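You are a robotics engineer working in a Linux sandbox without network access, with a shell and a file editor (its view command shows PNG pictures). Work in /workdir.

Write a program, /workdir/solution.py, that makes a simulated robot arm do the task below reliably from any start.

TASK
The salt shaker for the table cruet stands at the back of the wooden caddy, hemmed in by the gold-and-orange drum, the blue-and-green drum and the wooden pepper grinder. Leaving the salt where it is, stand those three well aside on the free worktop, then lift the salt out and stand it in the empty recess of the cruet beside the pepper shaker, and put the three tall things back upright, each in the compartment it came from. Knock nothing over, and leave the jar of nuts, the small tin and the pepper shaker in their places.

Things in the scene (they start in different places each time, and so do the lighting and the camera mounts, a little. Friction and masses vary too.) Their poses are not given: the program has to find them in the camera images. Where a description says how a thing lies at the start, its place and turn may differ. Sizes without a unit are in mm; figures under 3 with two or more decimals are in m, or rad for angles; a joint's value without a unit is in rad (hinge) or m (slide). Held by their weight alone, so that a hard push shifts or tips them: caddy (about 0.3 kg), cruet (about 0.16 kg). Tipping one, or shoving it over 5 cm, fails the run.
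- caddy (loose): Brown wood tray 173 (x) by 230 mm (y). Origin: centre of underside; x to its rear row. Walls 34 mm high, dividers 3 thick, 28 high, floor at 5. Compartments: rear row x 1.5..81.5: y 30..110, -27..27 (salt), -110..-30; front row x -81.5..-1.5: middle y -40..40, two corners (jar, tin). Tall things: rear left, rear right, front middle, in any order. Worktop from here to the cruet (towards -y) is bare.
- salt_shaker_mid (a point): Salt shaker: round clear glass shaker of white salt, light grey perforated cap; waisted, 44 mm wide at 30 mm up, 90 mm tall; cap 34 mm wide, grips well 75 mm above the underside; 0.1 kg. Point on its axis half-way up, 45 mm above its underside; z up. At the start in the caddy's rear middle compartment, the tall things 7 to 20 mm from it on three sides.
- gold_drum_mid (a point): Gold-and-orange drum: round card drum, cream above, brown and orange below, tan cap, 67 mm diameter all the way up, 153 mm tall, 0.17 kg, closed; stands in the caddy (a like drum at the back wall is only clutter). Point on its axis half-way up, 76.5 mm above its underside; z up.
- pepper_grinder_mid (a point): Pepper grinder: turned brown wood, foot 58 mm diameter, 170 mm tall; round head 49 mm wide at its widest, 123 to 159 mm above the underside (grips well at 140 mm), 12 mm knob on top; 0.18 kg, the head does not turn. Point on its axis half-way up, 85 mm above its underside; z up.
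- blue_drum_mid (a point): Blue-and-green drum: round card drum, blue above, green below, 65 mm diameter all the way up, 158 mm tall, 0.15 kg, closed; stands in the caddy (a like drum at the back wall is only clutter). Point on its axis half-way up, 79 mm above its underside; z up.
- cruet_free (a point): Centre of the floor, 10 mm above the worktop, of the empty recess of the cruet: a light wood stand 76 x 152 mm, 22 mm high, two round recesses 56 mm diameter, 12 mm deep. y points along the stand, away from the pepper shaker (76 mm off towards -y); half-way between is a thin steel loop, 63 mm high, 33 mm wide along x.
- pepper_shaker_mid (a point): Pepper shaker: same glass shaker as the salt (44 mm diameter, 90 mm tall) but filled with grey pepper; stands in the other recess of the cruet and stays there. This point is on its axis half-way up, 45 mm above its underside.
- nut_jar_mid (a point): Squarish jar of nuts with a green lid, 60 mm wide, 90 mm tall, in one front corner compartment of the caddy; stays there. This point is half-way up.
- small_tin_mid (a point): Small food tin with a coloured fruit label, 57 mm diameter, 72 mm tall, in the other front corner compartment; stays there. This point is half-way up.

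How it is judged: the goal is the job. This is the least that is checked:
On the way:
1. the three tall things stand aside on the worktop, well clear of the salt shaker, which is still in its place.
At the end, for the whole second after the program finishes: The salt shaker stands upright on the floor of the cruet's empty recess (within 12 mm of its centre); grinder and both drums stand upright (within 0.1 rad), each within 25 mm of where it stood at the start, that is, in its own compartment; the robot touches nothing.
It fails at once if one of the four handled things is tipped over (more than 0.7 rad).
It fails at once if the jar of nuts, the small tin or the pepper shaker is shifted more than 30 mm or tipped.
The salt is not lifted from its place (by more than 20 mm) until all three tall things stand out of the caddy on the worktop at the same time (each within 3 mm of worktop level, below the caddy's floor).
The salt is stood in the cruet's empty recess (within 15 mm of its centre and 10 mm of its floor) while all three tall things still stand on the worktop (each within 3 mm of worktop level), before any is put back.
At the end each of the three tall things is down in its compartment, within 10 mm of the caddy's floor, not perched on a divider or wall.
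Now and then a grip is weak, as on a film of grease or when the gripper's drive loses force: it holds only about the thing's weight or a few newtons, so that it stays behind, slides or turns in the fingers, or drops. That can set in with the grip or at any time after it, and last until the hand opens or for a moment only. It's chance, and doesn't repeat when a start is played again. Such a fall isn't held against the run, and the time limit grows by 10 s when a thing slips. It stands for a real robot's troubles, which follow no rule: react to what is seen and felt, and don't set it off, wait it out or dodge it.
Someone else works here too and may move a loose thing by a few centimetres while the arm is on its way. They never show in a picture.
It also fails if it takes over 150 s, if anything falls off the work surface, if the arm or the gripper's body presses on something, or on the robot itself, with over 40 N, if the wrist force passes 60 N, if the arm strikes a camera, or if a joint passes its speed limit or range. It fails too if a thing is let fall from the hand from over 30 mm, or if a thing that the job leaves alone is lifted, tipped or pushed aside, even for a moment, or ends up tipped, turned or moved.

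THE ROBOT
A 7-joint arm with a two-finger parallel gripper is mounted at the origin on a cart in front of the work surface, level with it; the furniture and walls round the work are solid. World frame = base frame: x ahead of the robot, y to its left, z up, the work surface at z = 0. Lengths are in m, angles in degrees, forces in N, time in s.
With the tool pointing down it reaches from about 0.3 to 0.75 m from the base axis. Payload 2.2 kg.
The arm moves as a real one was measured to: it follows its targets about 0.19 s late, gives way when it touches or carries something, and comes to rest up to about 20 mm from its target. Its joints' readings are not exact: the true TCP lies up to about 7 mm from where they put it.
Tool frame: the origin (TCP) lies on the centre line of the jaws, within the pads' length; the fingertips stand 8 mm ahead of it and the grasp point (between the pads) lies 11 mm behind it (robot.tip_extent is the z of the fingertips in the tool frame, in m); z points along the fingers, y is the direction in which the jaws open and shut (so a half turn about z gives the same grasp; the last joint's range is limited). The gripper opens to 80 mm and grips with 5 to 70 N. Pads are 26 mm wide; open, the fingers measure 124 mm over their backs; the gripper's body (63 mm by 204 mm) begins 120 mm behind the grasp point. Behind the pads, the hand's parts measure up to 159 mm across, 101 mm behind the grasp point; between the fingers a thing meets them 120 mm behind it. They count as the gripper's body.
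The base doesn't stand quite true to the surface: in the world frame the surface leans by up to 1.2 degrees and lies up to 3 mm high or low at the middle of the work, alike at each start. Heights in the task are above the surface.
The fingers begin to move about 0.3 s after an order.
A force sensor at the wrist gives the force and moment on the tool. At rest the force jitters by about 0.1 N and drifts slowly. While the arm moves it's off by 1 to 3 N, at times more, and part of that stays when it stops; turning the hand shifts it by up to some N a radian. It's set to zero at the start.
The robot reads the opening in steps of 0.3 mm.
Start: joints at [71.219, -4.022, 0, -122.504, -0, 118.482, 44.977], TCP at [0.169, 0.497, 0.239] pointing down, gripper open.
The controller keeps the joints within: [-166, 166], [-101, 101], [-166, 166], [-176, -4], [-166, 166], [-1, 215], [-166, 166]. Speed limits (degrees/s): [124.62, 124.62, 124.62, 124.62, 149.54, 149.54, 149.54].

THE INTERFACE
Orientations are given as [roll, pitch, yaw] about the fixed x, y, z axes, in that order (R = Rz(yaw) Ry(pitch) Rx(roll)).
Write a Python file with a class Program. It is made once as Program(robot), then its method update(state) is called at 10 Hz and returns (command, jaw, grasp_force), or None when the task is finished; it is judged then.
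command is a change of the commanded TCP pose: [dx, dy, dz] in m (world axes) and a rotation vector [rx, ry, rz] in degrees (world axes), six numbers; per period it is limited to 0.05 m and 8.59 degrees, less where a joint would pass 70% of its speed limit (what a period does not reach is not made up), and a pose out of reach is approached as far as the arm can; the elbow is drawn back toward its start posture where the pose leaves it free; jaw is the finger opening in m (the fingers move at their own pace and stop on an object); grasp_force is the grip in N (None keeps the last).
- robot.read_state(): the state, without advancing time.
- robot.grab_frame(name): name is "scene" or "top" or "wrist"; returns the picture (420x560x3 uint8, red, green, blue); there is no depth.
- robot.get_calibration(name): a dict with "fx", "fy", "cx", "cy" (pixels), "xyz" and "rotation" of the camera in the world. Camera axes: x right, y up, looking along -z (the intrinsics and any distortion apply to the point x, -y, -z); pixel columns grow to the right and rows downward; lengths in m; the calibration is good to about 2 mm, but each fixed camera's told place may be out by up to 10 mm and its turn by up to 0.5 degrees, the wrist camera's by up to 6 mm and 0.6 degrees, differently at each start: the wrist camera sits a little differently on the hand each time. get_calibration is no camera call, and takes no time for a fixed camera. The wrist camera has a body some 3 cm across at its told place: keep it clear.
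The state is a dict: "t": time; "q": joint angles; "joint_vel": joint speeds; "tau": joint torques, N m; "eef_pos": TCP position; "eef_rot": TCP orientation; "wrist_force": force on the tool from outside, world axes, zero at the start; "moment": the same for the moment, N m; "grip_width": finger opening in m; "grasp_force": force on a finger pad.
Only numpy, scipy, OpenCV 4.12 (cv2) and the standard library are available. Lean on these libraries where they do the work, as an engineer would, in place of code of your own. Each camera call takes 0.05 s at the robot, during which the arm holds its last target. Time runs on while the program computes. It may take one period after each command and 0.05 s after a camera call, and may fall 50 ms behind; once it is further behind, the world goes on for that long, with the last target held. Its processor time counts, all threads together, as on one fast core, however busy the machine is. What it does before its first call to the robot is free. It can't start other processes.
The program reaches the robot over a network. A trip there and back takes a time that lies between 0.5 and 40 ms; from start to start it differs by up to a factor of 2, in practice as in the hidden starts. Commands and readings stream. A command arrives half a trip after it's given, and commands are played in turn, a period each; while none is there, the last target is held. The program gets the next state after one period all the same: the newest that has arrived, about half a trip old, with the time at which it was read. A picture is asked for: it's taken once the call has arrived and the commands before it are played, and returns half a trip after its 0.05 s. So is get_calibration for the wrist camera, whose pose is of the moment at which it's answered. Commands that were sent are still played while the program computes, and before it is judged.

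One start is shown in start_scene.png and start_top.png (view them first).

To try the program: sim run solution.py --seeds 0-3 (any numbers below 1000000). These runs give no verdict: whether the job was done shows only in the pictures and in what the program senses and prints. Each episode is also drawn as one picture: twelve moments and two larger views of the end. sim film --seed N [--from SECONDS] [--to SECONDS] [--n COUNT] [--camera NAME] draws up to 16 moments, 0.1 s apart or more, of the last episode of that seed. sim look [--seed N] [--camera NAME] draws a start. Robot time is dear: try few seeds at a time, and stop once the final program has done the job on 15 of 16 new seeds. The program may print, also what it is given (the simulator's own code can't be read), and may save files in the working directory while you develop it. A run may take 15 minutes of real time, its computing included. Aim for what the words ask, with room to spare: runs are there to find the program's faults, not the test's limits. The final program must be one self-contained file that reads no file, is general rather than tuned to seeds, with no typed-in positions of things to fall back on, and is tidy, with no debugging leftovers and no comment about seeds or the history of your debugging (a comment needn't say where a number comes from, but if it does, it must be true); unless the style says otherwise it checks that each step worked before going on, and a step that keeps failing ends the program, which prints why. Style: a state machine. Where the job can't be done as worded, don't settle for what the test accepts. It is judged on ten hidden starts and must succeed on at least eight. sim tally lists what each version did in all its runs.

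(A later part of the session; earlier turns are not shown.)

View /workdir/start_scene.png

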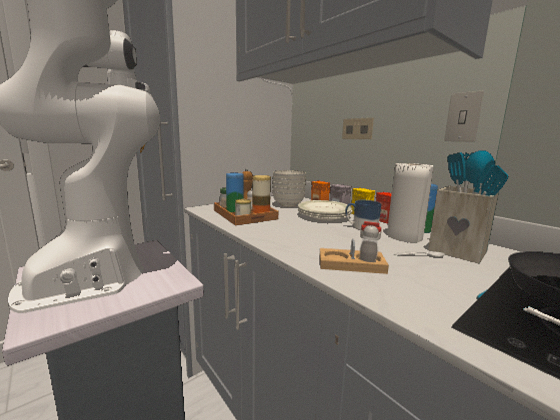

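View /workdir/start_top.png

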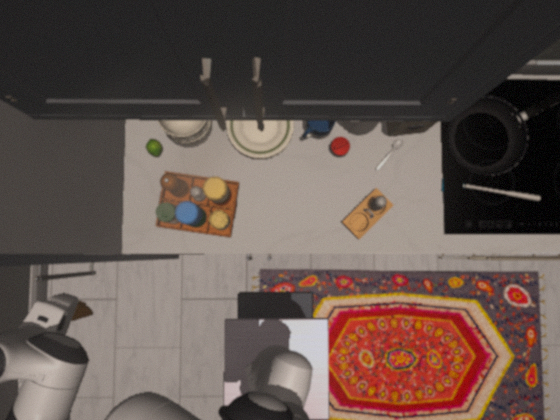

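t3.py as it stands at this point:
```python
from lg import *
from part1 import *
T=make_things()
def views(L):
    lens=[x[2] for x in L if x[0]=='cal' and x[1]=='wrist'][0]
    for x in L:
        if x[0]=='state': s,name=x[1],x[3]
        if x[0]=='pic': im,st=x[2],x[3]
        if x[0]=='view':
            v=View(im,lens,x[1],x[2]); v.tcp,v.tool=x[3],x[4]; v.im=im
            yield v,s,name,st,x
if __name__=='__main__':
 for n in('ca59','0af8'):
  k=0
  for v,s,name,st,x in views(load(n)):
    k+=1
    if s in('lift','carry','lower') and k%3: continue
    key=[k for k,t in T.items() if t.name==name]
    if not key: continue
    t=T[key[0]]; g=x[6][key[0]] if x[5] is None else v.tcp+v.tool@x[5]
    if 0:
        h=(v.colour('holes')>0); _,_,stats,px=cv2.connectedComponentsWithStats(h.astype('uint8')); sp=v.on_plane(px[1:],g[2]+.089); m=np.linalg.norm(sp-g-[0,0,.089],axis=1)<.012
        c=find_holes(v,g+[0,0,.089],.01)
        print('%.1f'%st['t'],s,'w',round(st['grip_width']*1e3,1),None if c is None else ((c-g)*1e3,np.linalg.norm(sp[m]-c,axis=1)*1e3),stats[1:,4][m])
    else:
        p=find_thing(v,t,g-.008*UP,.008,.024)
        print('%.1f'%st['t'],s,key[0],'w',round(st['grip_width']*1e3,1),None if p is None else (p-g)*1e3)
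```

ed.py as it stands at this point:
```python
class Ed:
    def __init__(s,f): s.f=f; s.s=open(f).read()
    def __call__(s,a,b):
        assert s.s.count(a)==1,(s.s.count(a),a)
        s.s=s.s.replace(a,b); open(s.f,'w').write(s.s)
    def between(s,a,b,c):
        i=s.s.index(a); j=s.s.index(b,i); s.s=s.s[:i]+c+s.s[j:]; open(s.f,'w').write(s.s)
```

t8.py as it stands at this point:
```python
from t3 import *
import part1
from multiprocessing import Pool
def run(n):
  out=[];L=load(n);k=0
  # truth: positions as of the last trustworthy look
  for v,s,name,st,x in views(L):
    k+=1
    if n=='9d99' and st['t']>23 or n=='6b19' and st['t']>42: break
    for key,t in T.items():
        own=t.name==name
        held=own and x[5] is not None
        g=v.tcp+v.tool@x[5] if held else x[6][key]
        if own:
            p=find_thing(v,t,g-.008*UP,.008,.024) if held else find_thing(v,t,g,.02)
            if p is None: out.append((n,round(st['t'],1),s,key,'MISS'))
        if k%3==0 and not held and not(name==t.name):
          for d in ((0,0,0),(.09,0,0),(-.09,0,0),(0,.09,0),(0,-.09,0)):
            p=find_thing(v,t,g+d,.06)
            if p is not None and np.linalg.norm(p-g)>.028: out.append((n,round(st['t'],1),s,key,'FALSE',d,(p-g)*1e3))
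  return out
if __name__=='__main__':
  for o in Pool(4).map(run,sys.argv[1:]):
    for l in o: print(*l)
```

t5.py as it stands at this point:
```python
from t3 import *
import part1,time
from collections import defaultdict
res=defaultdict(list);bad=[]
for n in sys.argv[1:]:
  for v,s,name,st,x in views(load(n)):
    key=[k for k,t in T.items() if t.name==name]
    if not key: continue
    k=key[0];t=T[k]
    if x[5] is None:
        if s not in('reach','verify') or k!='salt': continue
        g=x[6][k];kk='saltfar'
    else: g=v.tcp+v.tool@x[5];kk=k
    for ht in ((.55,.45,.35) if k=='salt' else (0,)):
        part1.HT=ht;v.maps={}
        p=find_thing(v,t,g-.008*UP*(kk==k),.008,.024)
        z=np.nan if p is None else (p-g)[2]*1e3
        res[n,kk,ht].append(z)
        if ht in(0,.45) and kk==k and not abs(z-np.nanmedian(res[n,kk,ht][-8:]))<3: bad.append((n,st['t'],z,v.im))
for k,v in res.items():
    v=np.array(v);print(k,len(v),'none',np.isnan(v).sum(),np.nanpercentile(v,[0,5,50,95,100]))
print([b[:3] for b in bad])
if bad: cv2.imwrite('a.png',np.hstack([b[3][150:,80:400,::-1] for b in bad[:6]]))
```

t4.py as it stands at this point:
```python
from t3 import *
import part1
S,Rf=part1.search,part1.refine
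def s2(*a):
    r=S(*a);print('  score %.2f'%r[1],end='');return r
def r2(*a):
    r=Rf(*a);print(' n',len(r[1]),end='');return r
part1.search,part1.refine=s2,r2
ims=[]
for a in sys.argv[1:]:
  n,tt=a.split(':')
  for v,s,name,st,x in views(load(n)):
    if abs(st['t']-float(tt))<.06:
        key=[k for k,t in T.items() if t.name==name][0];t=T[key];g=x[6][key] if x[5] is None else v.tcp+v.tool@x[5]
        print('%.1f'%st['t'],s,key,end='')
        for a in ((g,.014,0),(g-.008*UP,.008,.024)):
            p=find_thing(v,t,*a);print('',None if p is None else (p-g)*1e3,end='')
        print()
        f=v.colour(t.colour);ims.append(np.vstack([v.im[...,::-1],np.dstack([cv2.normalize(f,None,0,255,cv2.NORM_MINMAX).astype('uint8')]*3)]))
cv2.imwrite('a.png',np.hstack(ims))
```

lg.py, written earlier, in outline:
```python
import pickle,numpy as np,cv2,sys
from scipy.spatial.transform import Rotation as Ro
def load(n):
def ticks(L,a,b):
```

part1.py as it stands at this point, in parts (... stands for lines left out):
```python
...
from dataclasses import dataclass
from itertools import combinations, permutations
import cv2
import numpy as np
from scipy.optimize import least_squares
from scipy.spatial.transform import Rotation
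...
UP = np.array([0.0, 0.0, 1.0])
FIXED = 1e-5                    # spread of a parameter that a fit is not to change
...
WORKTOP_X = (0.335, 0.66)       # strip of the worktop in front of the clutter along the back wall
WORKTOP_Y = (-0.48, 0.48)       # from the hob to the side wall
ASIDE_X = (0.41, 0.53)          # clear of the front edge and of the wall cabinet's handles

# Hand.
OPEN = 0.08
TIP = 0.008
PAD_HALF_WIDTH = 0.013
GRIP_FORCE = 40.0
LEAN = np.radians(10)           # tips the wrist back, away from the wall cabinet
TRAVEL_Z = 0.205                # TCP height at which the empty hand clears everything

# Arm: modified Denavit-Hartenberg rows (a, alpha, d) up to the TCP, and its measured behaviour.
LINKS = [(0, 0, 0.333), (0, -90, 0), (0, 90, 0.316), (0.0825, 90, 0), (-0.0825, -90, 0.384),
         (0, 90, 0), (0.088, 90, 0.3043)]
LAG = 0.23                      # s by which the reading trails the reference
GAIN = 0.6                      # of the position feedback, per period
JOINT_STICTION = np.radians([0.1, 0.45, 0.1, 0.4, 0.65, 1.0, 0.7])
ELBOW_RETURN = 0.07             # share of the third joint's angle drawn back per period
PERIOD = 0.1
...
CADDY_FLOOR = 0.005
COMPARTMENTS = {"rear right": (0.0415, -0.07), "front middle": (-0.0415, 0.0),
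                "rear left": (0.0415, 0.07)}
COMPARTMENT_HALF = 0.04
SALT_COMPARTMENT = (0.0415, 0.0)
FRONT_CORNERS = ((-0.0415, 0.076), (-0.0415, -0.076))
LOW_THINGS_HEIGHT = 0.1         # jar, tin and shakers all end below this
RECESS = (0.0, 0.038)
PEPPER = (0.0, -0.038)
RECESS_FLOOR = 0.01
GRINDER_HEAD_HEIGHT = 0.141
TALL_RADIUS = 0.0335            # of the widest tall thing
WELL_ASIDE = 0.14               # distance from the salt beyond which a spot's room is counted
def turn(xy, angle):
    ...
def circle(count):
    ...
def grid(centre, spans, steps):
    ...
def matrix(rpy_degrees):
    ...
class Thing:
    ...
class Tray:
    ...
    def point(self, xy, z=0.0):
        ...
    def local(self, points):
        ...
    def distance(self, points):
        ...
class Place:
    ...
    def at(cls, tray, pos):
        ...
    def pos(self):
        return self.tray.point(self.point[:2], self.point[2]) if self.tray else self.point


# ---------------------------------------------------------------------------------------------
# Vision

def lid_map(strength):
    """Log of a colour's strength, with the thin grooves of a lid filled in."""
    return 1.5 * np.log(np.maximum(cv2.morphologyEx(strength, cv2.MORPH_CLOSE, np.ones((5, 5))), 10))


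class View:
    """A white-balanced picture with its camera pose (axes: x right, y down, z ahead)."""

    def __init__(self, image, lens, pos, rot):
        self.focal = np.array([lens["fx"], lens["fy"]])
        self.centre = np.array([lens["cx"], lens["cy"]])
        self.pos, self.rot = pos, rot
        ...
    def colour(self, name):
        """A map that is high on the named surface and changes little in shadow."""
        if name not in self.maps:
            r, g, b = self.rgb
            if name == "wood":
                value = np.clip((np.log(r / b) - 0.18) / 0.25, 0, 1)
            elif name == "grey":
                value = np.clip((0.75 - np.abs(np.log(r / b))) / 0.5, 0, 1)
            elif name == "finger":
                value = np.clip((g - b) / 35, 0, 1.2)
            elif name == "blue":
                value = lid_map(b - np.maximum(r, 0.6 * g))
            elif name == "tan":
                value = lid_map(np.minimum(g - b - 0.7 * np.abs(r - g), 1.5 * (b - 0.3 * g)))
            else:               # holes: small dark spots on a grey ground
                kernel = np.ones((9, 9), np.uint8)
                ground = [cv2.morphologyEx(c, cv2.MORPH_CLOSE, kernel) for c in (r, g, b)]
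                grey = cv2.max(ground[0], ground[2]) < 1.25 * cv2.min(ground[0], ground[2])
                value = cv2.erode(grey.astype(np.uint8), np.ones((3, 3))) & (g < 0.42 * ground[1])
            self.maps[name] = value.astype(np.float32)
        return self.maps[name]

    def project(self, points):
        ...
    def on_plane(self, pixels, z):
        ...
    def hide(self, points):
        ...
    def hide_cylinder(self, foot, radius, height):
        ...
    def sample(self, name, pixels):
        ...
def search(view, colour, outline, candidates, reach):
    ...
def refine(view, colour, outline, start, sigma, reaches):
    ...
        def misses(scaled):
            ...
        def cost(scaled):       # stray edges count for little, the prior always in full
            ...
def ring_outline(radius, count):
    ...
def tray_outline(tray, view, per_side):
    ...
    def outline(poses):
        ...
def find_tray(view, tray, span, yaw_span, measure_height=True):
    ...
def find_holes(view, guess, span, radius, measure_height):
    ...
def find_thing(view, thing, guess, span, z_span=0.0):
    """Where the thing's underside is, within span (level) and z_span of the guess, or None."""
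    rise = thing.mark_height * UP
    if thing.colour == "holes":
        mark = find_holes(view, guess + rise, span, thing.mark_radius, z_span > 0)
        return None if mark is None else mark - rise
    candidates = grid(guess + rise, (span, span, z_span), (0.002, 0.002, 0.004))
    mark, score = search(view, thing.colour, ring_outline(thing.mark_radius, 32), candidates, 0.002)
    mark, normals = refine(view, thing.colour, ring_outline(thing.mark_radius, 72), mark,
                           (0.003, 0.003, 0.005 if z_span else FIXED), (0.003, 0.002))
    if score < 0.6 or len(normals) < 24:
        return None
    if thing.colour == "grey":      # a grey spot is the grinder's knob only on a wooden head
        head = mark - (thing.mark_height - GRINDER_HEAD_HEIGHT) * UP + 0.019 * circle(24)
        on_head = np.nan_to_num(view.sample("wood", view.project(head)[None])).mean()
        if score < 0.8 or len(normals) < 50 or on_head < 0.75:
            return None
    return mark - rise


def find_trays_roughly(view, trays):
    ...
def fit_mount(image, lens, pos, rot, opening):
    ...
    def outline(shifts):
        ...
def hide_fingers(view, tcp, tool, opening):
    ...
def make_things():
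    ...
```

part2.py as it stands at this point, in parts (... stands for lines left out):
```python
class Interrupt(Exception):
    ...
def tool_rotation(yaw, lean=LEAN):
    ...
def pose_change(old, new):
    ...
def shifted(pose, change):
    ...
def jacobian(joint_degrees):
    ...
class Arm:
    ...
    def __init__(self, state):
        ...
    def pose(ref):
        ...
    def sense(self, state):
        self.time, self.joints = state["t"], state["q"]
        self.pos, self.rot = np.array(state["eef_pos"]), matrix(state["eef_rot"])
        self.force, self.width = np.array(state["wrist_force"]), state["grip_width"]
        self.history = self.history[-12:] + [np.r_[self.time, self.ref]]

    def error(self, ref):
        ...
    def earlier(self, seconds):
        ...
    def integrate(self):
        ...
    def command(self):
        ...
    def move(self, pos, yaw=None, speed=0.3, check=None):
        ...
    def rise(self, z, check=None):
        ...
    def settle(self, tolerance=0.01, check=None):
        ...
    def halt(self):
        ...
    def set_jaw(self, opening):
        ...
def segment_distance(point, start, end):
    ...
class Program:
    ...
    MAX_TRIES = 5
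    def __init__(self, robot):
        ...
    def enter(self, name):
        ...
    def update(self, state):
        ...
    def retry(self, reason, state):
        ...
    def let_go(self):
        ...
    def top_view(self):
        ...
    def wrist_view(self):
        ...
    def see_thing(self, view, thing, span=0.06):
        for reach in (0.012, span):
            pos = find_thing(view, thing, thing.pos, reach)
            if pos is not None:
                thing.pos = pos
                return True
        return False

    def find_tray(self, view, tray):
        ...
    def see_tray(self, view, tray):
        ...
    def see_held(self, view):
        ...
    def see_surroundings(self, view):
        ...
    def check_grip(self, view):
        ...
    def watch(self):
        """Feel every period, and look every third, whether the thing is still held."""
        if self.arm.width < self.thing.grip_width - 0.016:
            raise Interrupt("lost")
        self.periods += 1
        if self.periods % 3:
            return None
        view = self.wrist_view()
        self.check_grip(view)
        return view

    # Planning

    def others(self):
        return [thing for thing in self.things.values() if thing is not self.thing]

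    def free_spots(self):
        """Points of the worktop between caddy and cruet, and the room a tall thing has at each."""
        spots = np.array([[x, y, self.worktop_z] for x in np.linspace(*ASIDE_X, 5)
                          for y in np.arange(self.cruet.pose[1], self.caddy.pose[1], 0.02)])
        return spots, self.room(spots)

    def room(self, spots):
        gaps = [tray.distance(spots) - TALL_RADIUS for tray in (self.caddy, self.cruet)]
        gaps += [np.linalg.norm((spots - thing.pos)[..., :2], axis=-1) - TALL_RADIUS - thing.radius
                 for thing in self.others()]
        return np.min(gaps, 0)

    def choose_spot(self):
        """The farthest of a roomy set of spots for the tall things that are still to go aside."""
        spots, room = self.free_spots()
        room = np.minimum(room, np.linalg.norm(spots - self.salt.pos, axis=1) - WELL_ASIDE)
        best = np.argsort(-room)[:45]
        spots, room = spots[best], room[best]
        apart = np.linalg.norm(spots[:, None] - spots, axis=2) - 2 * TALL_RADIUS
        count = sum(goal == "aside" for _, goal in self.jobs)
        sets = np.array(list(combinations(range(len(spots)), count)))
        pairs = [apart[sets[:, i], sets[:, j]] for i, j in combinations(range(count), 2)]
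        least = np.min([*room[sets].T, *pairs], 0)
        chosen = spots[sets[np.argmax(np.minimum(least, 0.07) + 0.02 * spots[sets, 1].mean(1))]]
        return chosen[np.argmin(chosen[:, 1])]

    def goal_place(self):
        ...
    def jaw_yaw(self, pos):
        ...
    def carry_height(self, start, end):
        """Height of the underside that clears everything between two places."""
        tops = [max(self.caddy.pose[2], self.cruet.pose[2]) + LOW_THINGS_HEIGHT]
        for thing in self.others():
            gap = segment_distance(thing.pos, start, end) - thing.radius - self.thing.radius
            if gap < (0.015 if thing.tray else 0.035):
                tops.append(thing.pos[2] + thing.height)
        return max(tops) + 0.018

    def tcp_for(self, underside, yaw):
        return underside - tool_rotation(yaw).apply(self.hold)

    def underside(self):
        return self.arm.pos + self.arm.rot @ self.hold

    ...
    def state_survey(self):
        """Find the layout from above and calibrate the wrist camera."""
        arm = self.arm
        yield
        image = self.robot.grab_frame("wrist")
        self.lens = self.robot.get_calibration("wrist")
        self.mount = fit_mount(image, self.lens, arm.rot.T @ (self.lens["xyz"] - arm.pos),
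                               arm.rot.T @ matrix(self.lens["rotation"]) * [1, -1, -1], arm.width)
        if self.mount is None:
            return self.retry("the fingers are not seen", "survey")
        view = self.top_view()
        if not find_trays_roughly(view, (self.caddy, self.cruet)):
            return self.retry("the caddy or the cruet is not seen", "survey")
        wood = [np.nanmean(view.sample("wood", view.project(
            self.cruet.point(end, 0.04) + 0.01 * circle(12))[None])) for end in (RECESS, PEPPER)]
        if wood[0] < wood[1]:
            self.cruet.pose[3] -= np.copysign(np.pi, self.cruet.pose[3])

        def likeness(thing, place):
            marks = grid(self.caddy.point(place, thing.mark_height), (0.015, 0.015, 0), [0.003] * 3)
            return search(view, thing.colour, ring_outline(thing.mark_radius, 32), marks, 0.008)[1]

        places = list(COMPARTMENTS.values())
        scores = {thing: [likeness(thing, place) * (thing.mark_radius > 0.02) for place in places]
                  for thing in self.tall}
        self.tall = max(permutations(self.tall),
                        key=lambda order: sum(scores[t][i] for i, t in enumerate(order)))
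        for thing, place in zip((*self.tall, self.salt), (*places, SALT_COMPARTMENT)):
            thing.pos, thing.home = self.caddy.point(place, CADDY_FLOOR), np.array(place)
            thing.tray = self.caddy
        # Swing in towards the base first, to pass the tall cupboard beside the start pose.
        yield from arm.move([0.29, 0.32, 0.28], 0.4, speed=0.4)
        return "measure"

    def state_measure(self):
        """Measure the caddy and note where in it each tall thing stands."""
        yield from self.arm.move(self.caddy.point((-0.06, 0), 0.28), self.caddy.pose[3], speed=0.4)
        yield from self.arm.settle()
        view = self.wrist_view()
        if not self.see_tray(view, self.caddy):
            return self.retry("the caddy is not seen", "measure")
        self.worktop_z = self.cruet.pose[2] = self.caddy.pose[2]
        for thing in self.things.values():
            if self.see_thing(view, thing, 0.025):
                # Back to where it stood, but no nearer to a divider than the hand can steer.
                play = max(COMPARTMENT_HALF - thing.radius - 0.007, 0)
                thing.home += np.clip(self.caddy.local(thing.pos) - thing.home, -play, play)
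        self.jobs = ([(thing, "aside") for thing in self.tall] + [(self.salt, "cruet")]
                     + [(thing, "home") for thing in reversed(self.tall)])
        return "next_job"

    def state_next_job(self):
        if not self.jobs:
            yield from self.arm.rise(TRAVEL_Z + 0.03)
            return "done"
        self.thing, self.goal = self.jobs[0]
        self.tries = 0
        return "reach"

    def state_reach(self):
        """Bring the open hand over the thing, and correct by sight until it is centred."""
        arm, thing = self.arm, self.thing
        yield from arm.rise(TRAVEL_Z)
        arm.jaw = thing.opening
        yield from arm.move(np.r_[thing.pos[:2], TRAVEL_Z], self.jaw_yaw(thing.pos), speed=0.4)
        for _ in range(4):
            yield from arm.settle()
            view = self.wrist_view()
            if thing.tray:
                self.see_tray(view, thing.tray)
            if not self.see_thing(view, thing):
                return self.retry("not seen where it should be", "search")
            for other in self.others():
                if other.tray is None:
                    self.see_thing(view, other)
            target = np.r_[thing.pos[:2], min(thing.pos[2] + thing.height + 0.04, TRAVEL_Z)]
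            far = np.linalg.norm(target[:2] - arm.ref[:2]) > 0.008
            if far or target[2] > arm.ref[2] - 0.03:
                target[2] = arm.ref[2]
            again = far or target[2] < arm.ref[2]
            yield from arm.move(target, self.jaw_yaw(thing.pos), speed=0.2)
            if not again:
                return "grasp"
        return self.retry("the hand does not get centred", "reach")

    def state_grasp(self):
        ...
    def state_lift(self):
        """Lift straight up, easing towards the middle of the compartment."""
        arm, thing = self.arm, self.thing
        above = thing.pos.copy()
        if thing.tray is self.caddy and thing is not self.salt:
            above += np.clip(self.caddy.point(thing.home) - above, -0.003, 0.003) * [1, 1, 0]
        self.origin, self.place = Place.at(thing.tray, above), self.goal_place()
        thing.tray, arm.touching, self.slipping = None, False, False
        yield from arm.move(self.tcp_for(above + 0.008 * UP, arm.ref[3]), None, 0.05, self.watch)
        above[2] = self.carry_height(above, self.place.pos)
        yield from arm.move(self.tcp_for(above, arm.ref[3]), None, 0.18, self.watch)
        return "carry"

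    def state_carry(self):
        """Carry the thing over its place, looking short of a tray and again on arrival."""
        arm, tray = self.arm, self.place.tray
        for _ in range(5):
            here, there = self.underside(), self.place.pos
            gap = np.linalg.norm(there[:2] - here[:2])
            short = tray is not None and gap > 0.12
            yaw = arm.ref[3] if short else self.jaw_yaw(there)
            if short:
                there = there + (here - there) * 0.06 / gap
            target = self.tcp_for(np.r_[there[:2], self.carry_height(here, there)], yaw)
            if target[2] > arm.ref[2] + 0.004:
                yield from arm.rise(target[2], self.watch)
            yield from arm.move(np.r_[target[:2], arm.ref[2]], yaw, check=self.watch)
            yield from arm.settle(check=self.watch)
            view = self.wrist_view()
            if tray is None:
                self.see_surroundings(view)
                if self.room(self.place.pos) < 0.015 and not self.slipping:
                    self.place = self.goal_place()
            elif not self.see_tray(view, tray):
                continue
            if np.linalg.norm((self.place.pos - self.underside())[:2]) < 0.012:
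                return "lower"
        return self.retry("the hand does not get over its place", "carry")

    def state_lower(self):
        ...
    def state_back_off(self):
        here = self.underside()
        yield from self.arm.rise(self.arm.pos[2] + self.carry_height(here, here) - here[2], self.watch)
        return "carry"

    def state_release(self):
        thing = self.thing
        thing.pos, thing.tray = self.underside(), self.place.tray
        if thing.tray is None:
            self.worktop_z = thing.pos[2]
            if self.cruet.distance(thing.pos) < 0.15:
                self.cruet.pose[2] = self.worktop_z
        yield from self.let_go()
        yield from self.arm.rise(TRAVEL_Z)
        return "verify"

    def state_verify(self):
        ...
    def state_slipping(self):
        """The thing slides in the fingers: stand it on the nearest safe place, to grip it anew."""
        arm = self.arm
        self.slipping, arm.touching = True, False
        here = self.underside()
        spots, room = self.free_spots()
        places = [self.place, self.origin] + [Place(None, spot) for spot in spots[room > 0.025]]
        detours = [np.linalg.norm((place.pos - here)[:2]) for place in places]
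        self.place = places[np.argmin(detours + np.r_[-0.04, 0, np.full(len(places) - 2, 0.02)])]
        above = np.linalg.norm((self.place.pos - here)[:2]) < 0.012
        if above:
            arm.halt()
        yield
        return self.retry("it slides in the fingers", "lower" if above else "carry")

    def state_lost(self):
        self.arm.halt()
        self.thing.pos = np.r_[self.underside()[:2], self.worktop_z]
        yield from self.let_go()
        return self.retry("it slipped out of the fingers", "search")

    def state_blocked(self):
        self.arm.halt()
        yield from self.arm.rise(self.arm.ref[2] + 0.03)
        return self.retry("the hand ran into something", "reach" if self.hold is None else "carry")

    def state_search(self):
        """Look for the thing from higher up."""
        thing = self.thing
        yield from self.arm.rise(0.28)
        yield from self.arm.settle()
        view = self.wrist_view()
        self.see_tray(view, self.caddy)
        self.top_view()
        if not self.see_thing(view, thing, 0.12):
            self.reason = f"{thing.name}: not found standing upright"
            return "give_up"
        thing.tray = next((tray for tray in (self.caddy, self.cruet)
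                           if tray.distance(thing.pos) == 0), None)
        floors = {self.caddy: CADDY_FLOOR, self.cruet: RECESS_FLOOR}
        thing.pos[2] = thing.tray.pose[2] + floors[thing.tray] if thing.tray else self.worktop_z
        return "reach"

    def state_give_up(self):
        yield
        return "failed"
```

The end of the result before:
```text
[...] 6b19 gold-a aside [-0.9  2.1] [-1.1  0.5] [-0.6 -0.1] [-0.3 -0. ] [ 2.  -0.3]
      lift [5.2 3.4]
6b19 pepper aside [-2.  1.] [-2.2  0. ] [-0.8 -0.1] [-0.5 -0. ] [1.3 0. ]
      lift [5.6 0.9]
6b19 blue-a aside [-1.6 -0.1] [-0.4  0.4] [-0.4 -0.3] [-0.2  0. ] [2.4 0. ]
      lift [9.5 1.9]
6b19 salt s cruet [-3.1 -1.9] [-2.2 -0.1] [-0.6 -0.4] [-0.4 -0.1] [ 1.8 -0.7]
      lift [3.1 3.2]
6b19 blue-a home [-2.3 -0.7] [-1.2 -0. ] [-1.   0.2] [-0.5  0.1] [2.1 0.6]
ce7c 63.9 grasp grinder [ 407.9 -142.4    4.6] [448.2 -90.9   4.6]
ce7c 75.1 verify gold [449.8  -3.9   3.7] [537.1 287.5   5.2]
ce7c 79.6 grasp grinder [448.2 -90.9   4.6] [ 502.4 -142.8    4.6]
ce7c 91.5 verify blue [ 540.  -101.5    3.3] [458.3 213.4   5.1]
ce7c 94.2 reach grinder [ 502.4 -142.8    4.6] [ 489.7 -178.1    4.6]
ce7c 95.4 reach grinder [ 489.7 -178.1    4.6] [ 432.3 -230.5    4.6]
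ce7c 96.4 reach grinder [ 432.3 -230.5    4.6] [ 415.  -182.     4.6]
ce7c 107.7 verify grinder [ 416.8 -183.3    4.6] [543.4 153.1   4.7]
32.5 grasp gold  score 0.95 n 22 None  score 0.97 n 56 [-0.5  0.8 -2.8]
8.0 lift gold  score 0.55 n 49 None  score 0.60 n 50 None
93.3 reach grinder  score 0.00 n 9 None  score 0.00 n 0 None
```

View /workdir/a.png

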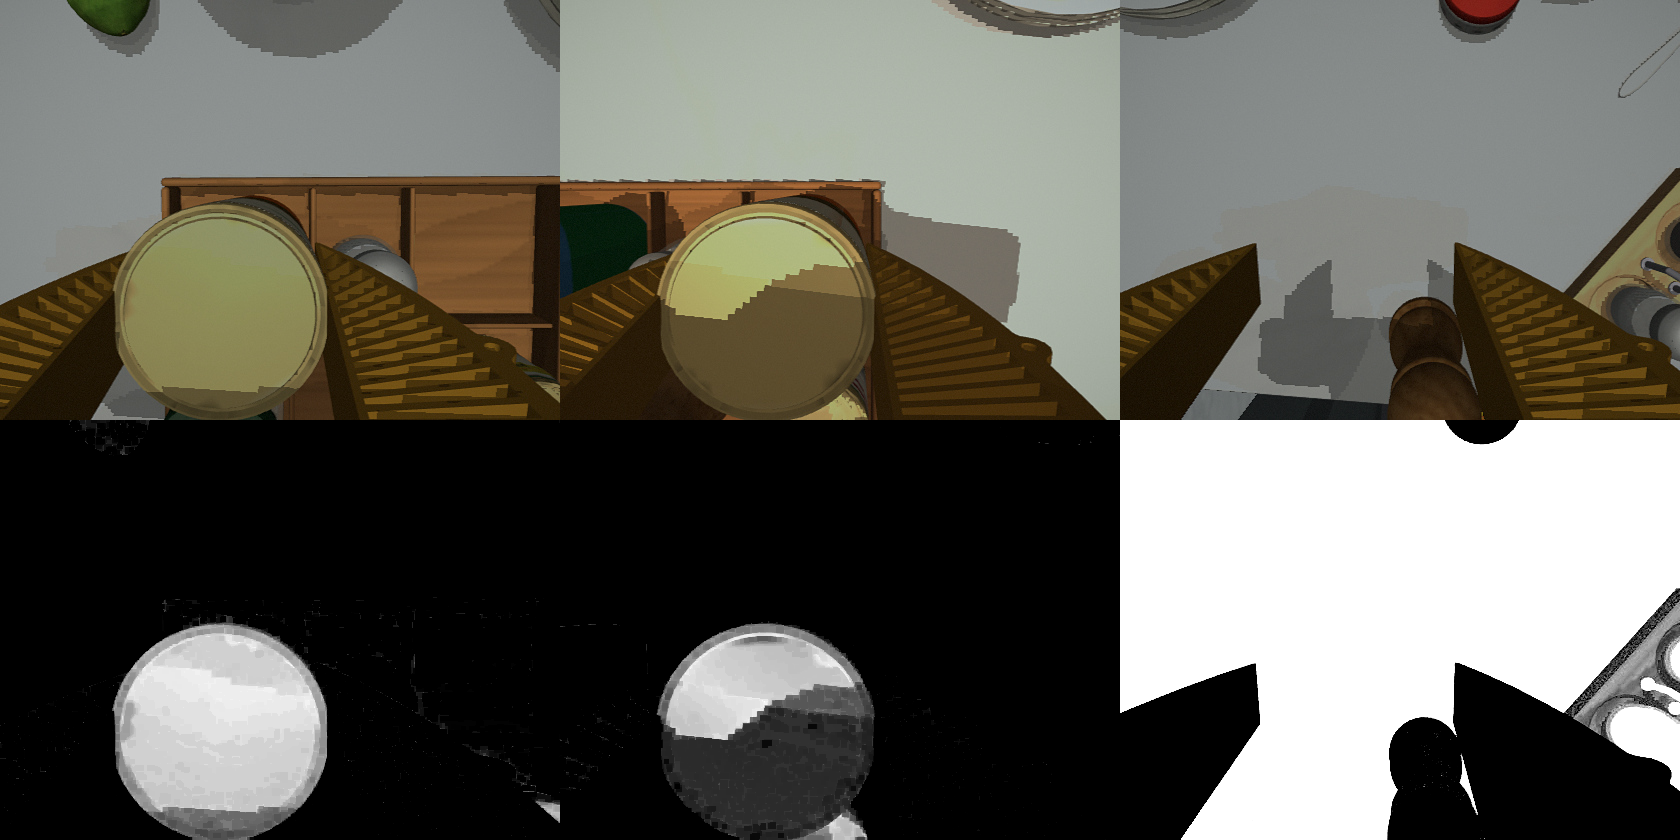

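```bash
cd /workdir; cat > t10.py <<'E'
from t3 import *
np.set_printoptions(precision=2)
img=np.full((900,1600,3),255,'uint8')
for i,n in enumerate(sys.argv[1:]):
  acc={k:[] for k in('cap','wood','finger','side','top')}
  for k,(v,s,name,st,x) in enumerate(views(load(n))):
    r,g,b=v.rgb;F=np.dstack([np.log(r/g),np.log(g/b)])
    def add(key,P):
        u=v.project(P).astype(int);u=u[(u>0).all(1)&(u[:,0]<560)&(u[:,1]<420)];acc[key]+=list(F[u[:,1],u[:,0]])
    if name and 'gold' in name and x[5] is not None:
        g_=v.tcp+v.tool@x[5]
        add('cap',g_+[0,0,.152]+.0315*circle(30));add('finger',v.tcp+np.array([[.013,sg*y,-z] for sg in(1,-1) for y in(.036,.04) for z in(.02,.03,.04)])@v.tool.T)
    if name and 'salt' in name and s in('reach','grasp'):
        c=Tray('',0,0,x[7]);add('wood',np.array([c.point((a,b_),.005) for a in(.03,.05,.07) for b_ in(-.1,-.08,-.06,.06,.08,.1)]))
    if s in('measure','reach') and st['t']<5:
        p=x[6]['gold'];d=(v.pos-p)[:2];
        if np.linalg.norm(d)>.07: add('side',np.array([p+np.r_[d/np.linalg.norm(d)*.0335,z] for z in np.linspace(.1,.135,10)]))
  o=np.array([400*(i%4)+60,450*(i//4)+400])
  for t in np.arange(0,1.3,.2): cv2.line(img,o+[0,-int(t*300)],o+[320,-int(t*300)],(210,)*3);cv2.line(img,o+[int(min(t,.8)*400),0],o+[int(min(t,.8)*400),-380],(210,)*3)
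  for k,c in(('cap',(0,160,0)),('wood',(0,0,255)),('finger',(255,0,0)),('side',(0,0,0))):
    for a in acc[k]: cv2.circle(img,(o+[a[0]*400,-a[1]*300]).astype(int).tolist(),1,c,-1)
cv2.imwrite('a.png',img)
E
python3 t10.py 98a1 d9e7 9251 ce7c 9d99 c863 734a 6b19
```

View /workdir/a.png

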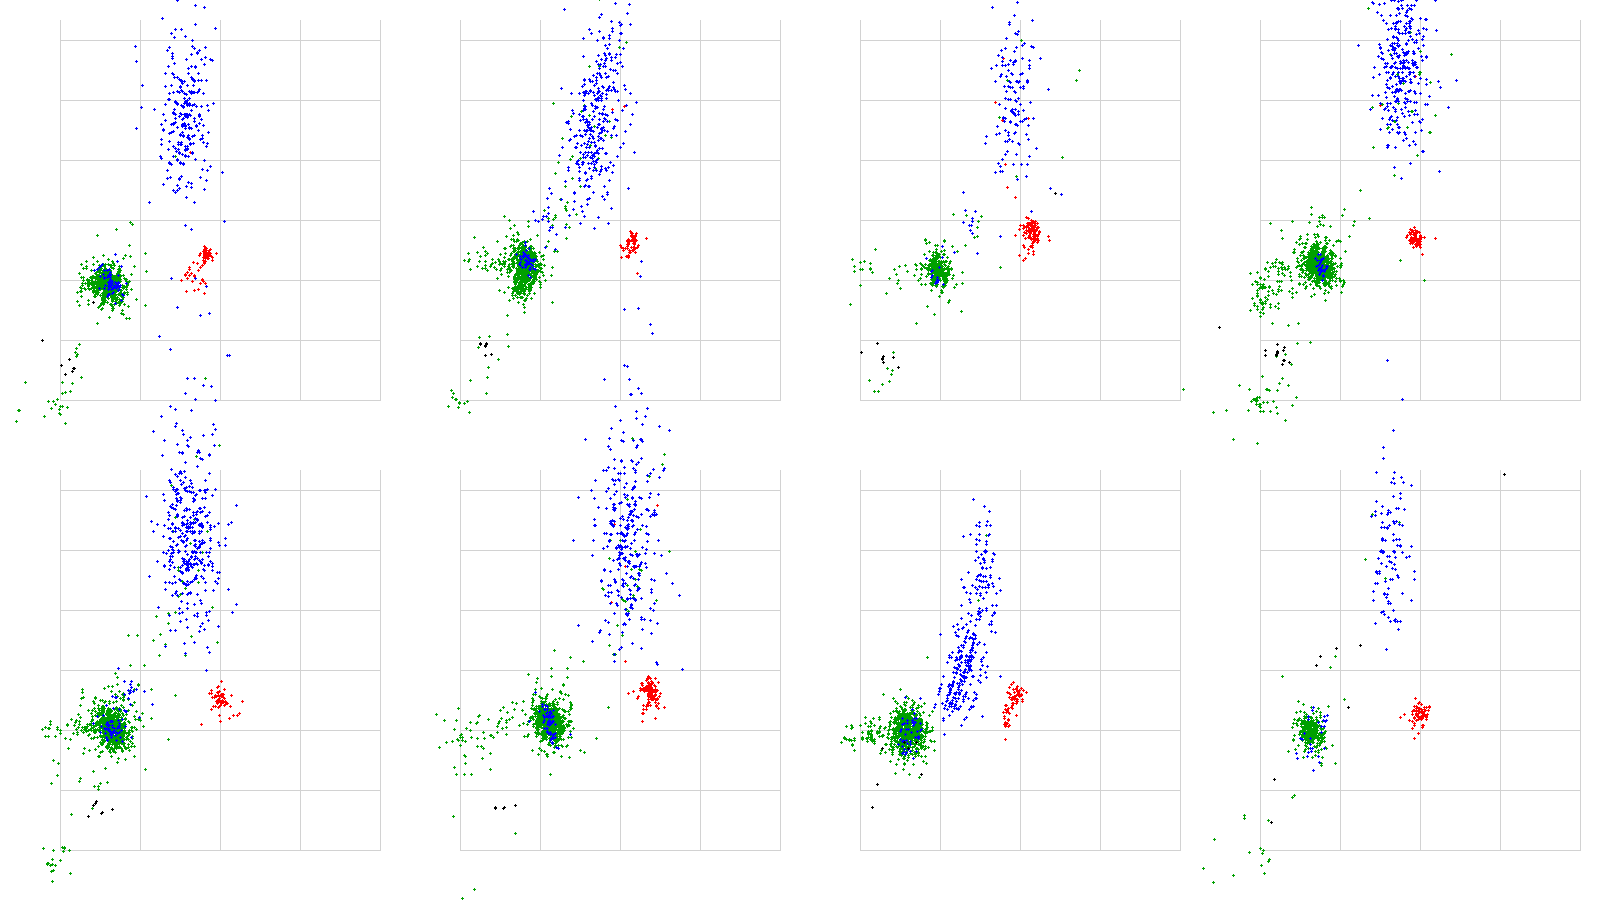

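```bash
cd /workdir; python3 - <<'E'
from ed import Ed
r=Ed('part1.py')
r('''                value = lid_map(b - np.maximum(r, 0.6 * g))''','''                value = fill_grooves(1.5 * np.log(np.maximum(b - np.maximum(r, 0.6 * g), 10)))''')
r('''                value = lid_map(np.minimum(g - b - 0.7 * np.abs(r - g), 1.5 * (b - 0.3 * g)))''','''                off = np.maximum(np.log(r / g) - 0.05, 0) / 0.22 + np.abs(np.log(g / b) - 0.43) / 0.2
                value = fill_grooves(-np.minimum(off, 2.1))''')
r.between("def lid_map","class View",'''def fill_grooves(image):
    return cv2.morphologyEx(image, cv2.MORPH_CLOSE, np.ones((5, 5)))


''')
r('''                           (0.003, 0.003, 0.005 if z_span else FIXED), (0.003, 0.002))
''','''                           (0.003, 0.003, 0.004), (0.003, 0.002))
    if not z_span:                  # keep the direction, but trust the known height
        mark = view.on_plane(view.project(mark[None]), guess[2] + thing.mark_height)[0]
''')
E
OMP_NUM_THREADS=1 OPENBLAS_NUM_THREADS=1 python3 t8.py 98a1 d9e7 9251 ce7c 9d99 c863 734a 6b19 | grep -v "salt FALSE"; python3 t5.py c863 734a 6b19 9d99 ce7c| grep gold; python3 t4.py ce7c:32.5 c863:8.0 734a:4.8; python3 t1.py | grep ^gold
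python3 - <<'E'
from lg import *
for n,a,b in(('734a',45,47.6),('734a',19.8,21.8)):
  for x in load(n):
    if x[0]=='tick' and a<x[1]['t']<b:
        st,ref,bb=x[1:4];u=ref[:2]/np.linalg.norm(ref[:2]);e=st['eef_pos']-ref[:3]
        print('%.2f z %.0f ref %.0f er %.1f b %.1f'%(st['t'],st['eef_pos'][2]*1e3,ref[2]*1e3,e[:2]@u*1e3,bb[:2]@u*1e3),st['joint_vel'][[1,3,5]])
E
```

```text
ce7c 93.3 reach grinder MISS
ce7c 94.2 reach grinder MISS
ce7c 95.4 reach grinder MISS
('c863', 'gold', 0) 40 none 0 [0.5 0.7 1.  1.4 1.8]
('734a', 'gold', 0) 36 none 0 [0.4 0.4 0.6 0.9 1.1]
('6b19', 'gold', 0) 15 none 0 [-0.   0.   0.2  0.6  0.6]
('9d99', 'gold', 0) 44 none 0 [-1.1 -1.  -0.8 -0.6 -0.4]
('ce7c', 'gold', 0) 43 none 0 [-2.2 -2.2 -1.9 -1.7  7.4]
32.5 grasp gold  score 0.89 n 47 [0.5 0.4 0. ]  score 0.89 n 47 [-0.1  0.6 -2.2]
8.0 lift gold  score 0.84 n 41 [-0.1 -0.2  0. ]  score 0.84 n 41 [ 0.1 -0.3  0.8]
gold [0.06, 0.06, 0.79] blue [0.0, 1.0, 0.0] 
gold [0.08, 0.06, 0.94] blue [0.0, 1.0, 0.0] 
gold [1.0, 0.23, 0.13] blue [0.0, 1.0, 0.0] 
gold [0.08, 0.71, -0.02] blue [0.0, 0.0, 1.0] 
gold [0.98, 0.12, 0.05] blue [0.0, 1.0, 0.0] 
gold [0.28, -0.08, 1.0] blue [0.0, 1.0, 0.0] 
gold [0.3, 0.85, 0.14] blue [1.0, 0.0, 0.0] 
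gold [0.05, 0.83, -0.02] blue [0.0, 0.0, 1.0] 
45.02 z 71 ref 70 er -1.2 b 6.7 [-0.1 -0.   0.1]
45.12 z 71 ref 72 er -0.9 b 6.5 [-0.1  0.1 -0.1]
45.29 z 71 ref 77 er -0.3 b 6.8 [ 0.   0.  -0.1]
45.39 z 71 ref 79 er 0.1 b 7.2 [ 0.1  0.1 -0.1]
45.56 z 72 ref 82 er 0.2 b 7.3 [-1.1 -0.2 -0.7]
45.66 z 73 ref 88 er 0.2 b 7.1 [-2.2  0.  -2.2]
45.76 z 75 ref 98 er 0.4 b 6.9 [-3.2  0.5 -3.9]
45.92 z 82 ref 111 er 1.6 b 6.2 [-5.8  1.8 -6.6]
46.02 z 88 ref 126 er 2.9 b 5.0 [ -7.7   3.6 -10.6]
46.12 z 97 ref 143 er 5.0 b 3.2 [-11.3   6.3 -16.1]
46.29 z 120 ref 160 er 8.4 b 0.1 [-15.3   4.2 -16.5]
46.39 z 133 ref 178 er 8.3 b -1.5 [-15.2   3.6 -20.3]
46.49 z 146 ref 196 er 6.2 b -1.9 [-17.7   5.3 -25.8]
46.66 z 172 ref 212 er 3.1 b -1.6 [-17.6   5.  -20. ]
46.76 z 186 ref 227 er 1.8 b -2.1 [-14.2   6.1 -20.5]
46.86 z 200 ref 240 er 0.5 b -2.2 [-12.8   9.6 -22.9]
47.02 z 224 ref 250 er 0.0 b -1.9 [-10.    8.9 -16.5]
47.12 z 235 ref 256 er -0.3 b -1.7 [ -7.1   8.  -15.9]
47.23 z 245 ref 259 er -0.9 b -1.4 [ -5.6   8.7 -15. ]
47.39 z 258 ref 259 er 0.5 b -1.4 [-2.9  5.5 -7.7]
47.49 z 262 ref 259 er 4.0 b -1.5 [-1.1  2.8 -3.9]
47.59 z 263 ref 259 er 8.0 b -1.4 [ 0.1 -0.1 -2.8]
19.90 z 117 ref 116 er 1.1 b 4.2 [ 0.1 -0.2  0.1]
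20.07 z 117 ref 120 er 2.0 b 4.1 [-0.1 -0.1  0.1]
20.17 z 117 ref 124 er 2.9 b 4.0 [-0.1  0.1 -0.1]
20.27 z 118 ref 125 er 3.4 b 3.7 [-0.2  0.   0. ]
20.43 z 118 ref 129 er 2.3 b 3.6 [-1.6 -0.3 -2.1]
20.53 z 119 ref 137 er 1.6 b 3.5 [-2.2 -0.4 -2.2]
20.63 z 120 ref 149 er 1.4 b 3.1 [-4.1 -0.1 -2.7]
20.80 z 130 ref 164 er 3.1 b 1.5 [-9.4  2.1 -7.3]
20.90 z 138 ref 180 er 3.9 b 0.4 [-11.    4.3 -15.3]
21.00 z 148 ref 196 er 3.5 b -0.0 [-14.5   7.8 -25.1]
21.17 z 171 ref 211 er 3.1 b -0.5 [-15.7   7.4 -20.3]
21.27 z 184 ref 223 er 2.8 b -1.3 [-13.9   7.3 -21.3]
21.37 z 197 ref 231 er 1.8 b -1.5 [-13.6   9.3 -23.1]
21.53 z 218 ref 234 er 0.7 b -1.2 [-10.4   7.5 -15.4]
21.63 z 227 ref 234 er 2.0 b -1.2 [ -6.7   5.4 -12.6]
21.73 z 233 ref 234 er 5.7 b -1.2 [-3.7  3.7 -7.7]
```

```bash
cd /workdir; python3 - <<'E'
from ed import Ed
r=Ed('part1.py')
r("TRAVEL_Z = 0.205                # TCP height at which the empty hand clears everything\n","HOVER = 0.035                   # of the TCP over the top of a thing\nSURVEY_Z = 0.28                 # TCP height for a wide look\n")
r=Ed('part2.py')
r('''        self.force, self.width = np.array(state["wrist_force"]), state["grip_width"]
''','''        self.force = np.array(state["wrist_force"])
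        self.width, self.squeeze = state["grip_width"], state["grasp_force"]
''')
r('''            if pos is not None:
                thing.pos = pos
                return True
        return False
''','''            if pos is not None and not self.is_pepper(pos):
                thing.pos = pos
                return True
        return False

    def is_pepper(self, pos):
        """The pepper shaker's cap looks just like the salt's."""
        return np.linalg.norm(self.cruet.local(pos) - PEPPER) < 0.025
''')
r('''            raise Interrupt("lost")
''','''            raise Interrupt("lost")
        if self.arm.squeeze < 0.25 * GRIP_FORCE and not self.slipping:
            raise Interrupt("slipping")
''')
r("if gap < (0.015 if thing.tray else 0.035):","if gap < (0.015 if thing.tray else 0.025):")
r('''    def tcp_for''','''    def travel_z(self):
        """TCP height at which the empty hand clears everything."""
        return max(thing.pos[2] + thing.height for thing in self.things.values()) + HOVER

    def tcp_for''')
r("self.arm.rise(TRAVEL_Z + 0.03)","self.arm.rise(self.travel_z() + 0.03)")
r("        yield from arm.rise(TRAVEL_Z)\n        arm.jaw = thing.opening\n        yield from arm.move(np.r_[thing.pos[:2], TRAVEL_Z], self.jaw_yaw(thing.pos), speed=0.4)","        yield from arm.rise(self.travel_z())\n        arm.jaw = thing.opening\n        yield from arm.move(np.r_[thing.pos[:2], self.travel_z()], self.jaw_yaw(thing.pos), 0.4)")
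r("target = np.r_[thing.pos[:2], min(thing.pos[2] + thing.height + 0.04, TRAVEL_Z)]","target = thing.pos + (thing.height + HOVER) * UP")
r("self.arm.rise(TRAVEL_Z)","self.arm.rise(self.travel_z())")
r("self.caddy.point((-0.06, 0), 0.28)","self.caddy.point((-0.06, 0), SURVEY_Z)")
r("[0.29, 0.32, 0.28]","[0.29, 0.32, SURVEY_Z]")
r("above + 0.008 * UP, arm.ref[3]), None, 0.05","above + 0.014 * UP, arm.ref[3]), None, 0.05")
r('''            yield from arm.settle(check=self.watch)
            view''','''            if self.slipping and tray is None:
                return "lower"
            yield from arm.settle(check=self.watch)
            view''')
r(" < 0.015 and not self.slipping:"," < 0.015:")
r.between("        here = self.underside()\n        spots, room","    def state_lost",'''        here = arm.ref[:3] + arm.rot @ self.hold
        below = np.r_[np.clip(here[0], *ASIDE_X), here[1], self.worktop_z]
        spots = np.r_[self.worktop_spots(), [below]]
        places = [self.place, self.origin] + [Place(None, s) for s in spots[self.room(spots) > 0.02]]
        ways = np.array([np.linalg.norm((place.pos - here)[:2]) for place in places])
        best = np.argmin(ways - np.r_[0.05, 0.01, np.zeros(len(places) - 2)])
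        self.place = places[best]
        if ways[best] > 0.012:
            return self.retry("the grip is weak", "carry")
        arm.ref = np.r_[arm.ref[:2], min(arm.ref[2], arm.pos[2]), arm.ref[3:]]
        yield
        return self.retry("the grip is weak", "lower")

''')
r.between("    def free_spots","    def room",'''    def worktop_spots(self):
        """Points of the worktop between the cruet and the caddy."""
        return np.array([[x, y, self.worktop_z] for x in np.linspace(*ASIDE_X, 5)
                         for y in np.arange(self.cruet.pose[1], self.caddy.pose[1], 0.02)])

''')
r("    def room(self, spots):\n",'    def room(self, spots):\n        """The gap that a tall thing would have all round it at each spot."""\n')
r('''        spots, room = self.free_spots()
        room = np.minimum(room, np.linalg.norm(spots - self.salt.pos, axis=1) - WELL_ASIDE)''','''        spots = self.worktop_spots()
        room = np.minimum(self.room(spots), np.linalg.norm(spots - self.salt.pos, axis=1) - WELL_ASIDE)''')
r.between("    def state_search","    def state_give_up",'''    def state_search(self):
        """Look from higher up for the thing, which may have come to stand on something."""
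        arm, thing = self.arm, self.thing
        yield from arm.rise(SURVEY_Z)
        yield from arm.move(np.r_[np.clip(thing.pos[0] - 0.02, *ASIDE_X), thing.pos[1], SURVEY_Z])
        yield from arm.settle(0.004)
        view = self.wrist_view()
        for tray in (self.caddy, self.cruet):
            self.see_tray(view, tray)
        for height in np.arange(0, LOW_THINGS_HEIGHT, 0.024):
            guess = np.r_[thing.pos[:2], self.worktop_z + height]
            pos = find_thing(view, thing, guess, 0.11, z_span=0.001)
            if pos is not None and not self.is_pepper(pos):
                break
        else:
            return self.retry("not found standing upright", "search")
        thing.pos, thing.tray, floor = pos, None, self.worktop_z
        for tray, tray_floor in ((self.caddy, CADDY_FLOOR), (self.cruet, RECESS_FLOOR)):
            if tray.distance(pos) == 0:
                thing.tray, floor = tray, tray.pose[2] + tray_floor
        if pos[2] < floor + 0.015:
            thing.pos[2] = floor
        return "reach"

''')
E
cat > t11.py <<'E'
from lg import *
import types
exec(open('part1.py').read()+open('part2.py').read())
from multiprocessing import Pool
def run(n):
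  rng=np.random.default_rng(1);L=load(n);out=[];lens=[x[2] for x in L if x[0]=='cal' and x[1]=='wrist'][0];tot=0
  for i,x in enumerate(L):
    if x[0]=='state': s,name,goal=x[1],x[3],x[4]
    if x[0]=='pic': im,st=x[2],x[3]
    if x[0]=='view' and name:
        if n=='9d99' and st['t']>23 or n=='6b19' and st['t']>42: break
        if s not in('reach','carry','verify') or abs(st['joint_vel']).max()>6: continue
        for trial in range(3):
            P=Program(None);P.arm=types.SimpleNamespace(width=st['grip_width']);P.hold=x[5]
            P.caddy.pose=x[7].copy();P.cruet.pose=x[8].copy()
            for k,t in P.things.items():
                t.pos=x[6][k].copy()
                if t.name==name:P.thing=t
                t.tray=next((tr for tr in(P.caddy,P.cruet) if tr.distance(t.pos)==0),None)
            if x[5] is not None: P.thing.tray=None
            v=View(im,lens,x[1],x[2]);v.tcp,v.tool=x[3],x[4]
            tray=min((P.caddy,P.cruet),key=lambda tr:tr.distance(v.tcp));near=tray.distance(v.tcp)<.05
            ok=P.see_tray(v,tray);true=tray.pose.copy()
            if not ok and near and trial==0: out.append((n,round(st['t'],1),s,tray.name,'not seen unshifted'))
            a=rng.uniform(0,7);ins=[(t,tray.local(t.pos)) for t in P.things.values() if t.tray is tray]
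            tray.pose=true+np.r_[turn([rng.uniform(.02,.05),0],a),0,rng.uniform(-.15,.15)];old=tray.pose.copy()
            for t,l in ins: t.pos[:2]=tray.point(l)[:2]
            ok=P.see_tray(v,tray);tot+=1;e=(tray.pose-true)*[1e3,1e3,1e3,57.3]
            if not ok and near: out.append((n,round(st['t'],1),s,tray.name,'MISS',(old-true)*[1e3,1e3,1e3,57.3],abs(tray.pose-old).max()>0))
            if (ok or abs(tray.pose-old).max()>0) and abs(e[:2]).max()>(2 if near else 6): out.append((n,round(st['t'],1),s,tray.name,near,ok,'WRONG',e))
  return out+[(n,tot)]
if __name__=='__main__':
  for o in Pool(4).map(run,sys.argv[1:]):
    for l in o: print(*l)
E
OMP_NUM_THREADS=1 OPENBLAS_NUM_THREADS=1 python3 t11.py 98a1 d9e7 9251 9d99 c863 734a 6b19
```

```text
98a1 4.6 reach caddy MISS [ 28.5 -15.2   0.    0.9] False
98a1 94.0 carry caddy not seen unshifted
98a1 94.0 carry caddy MISS [19.  25.2  0.  -2.8] False
98a1 94.0 carry caddy MISS [32.1 -5.3  0.  -7.2] False
98a1 94.0 carry caddy MISS [37.9  7.9  0.  -6.6] False
98a1 94.2 carry caddy not seen unshifted
98a1 94.2 carry caddy MISS [23.9 24.2  0.  -7. ] False
98a1 94.2 carry caddy MISS [-11.  -36.9   0.   -8. ] False
98a1 94.2 carry caddy MISS [ 35.2 -25.7   0.    7.1] False
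98a1 94.4 carry caddy not seen unshifted
98a1 94.4 carry caddy MISS [ -0.8 -40.8   0.   -5.8] False
98a1 94.4 carry caddy MISS [21.7  3.7  0.   8. ] False
98a1 94.4 carry caddy MISS [ -9.3 -47.5   0.   -2.6] False
98a1 99.6 verify caddy MISS [ -9.9 -25.6   0.   -1.7] False
98a1 105
d9e7 4.7 reach caddy MISS [ 28.5 -15.2   0.    0.9] False
d9e7 49.8 carry cruet True True WRONG [ 0.4 -2.   0.   0. ]
d9e7 50.0 carry cruet True True WRONG [-0.5  2.3  0.  -0.1]
d9e7 56.3 verify cruet True True WRONG [-0.5  2.4  0.   0. ]
d9e7 90.5 carry caddy not seen unshifted
d9e7 90.5 carry caddy MISS [-18.2  11.9   0.    2.4] False
d9e7 90.5 carry caddy MISS [20.9  7.1  0.  -7.2] False
d9e7 90.5 carry caddy MISS [-12.1  35.3   0.    5.3] False
d9e7 90.8 carry caddy not seen unshifted
d9e7 90.8 carry caddy MISS [-8.4 27.2  0.   5.6] False
d9e7 90.8 carry caddy MISS [ 11.6 -20.8   0.    5.3] False
d9e7 90.8 carry caddy MISS [ 22.7 -11.3   0.    2.2] False
d9e7 90.9 carry caddy not seen unshifted
d9e7 90.9 carry caddy MISS [ 5.3 26.8  0.  -0.1] False
d9e7 90.9 carry caddy MISS [-29.9 -16.9   0.    0.7] False
d9e7 90.9 carry caddy MISS [ 3.4 43.2  0.  -3.8] False
d9e7 123
9251 4.7 reach caddy MISS [ 28.5 -15.2   0.    0.9] False
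9251 8.6 carry caddy MISS [41.8  8.2  0.   0.7] False
9251 66
9d99 4.7 reach caddy MISS [ 28.5 -15.2   0.    0.9] False
9d99 21
c863 4.4 reach caddy MISS [ 28.5 -15.2   0.    0.9] False
c863 109.8 verify caddy True True WRONG [ 0.4 -3.3 -0.   0.1]
c863 109.8 verify caddy MISS [ 11.6 -20.8   0.    5.3] False
c863 109.8 verify caddy MISS [ 22.7 -11.3   0.    2.2] False
c863 114
734a 4.7 reach caddy MISS [ 28.5 -15.2   0.    0.9] False
734a 23.6 carry caddy False True WRONG [-2.6  8.9 -0.   2.1]
734a 91.9 carry caddy not seen unshifted
734a 91.9 carry caddy MISS [ 11.9 -18.4   0.   -5.7] False
734a 91.9 carry caddy MISS [-13.2  34.1   0.    1. ] False
734a 91.9 carry caddy MISS [-30.7 -11.3   0.    1.3] False
734a 92.1 carry caddy not seen unshifted
734a 92.1 carry caddy MISS [29.9 15.7  0.   5.8] False
734a 92.1 carry caddy MISS [29.2 12.   0.   1. ] False
734a 92.1 carry caddy MISS [ -9.9 -25.6   0.   -1.7] False
734a 92.3 carry caddy not seen unshifted
734a 92.3 carry caddy MISS [37.1 13.4  0.   1.5] False
734a 92.3 carry caddy MISS [19.4  9.5  0.  -5. ] False
734a 92.3 carry caddy MISS [28.2 40.7  0.  -8.5] False
734a 117
6b19 4.8 reach caddy MISS [ 28.5 -15.2   0.    0.9] False
6b19 45
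```

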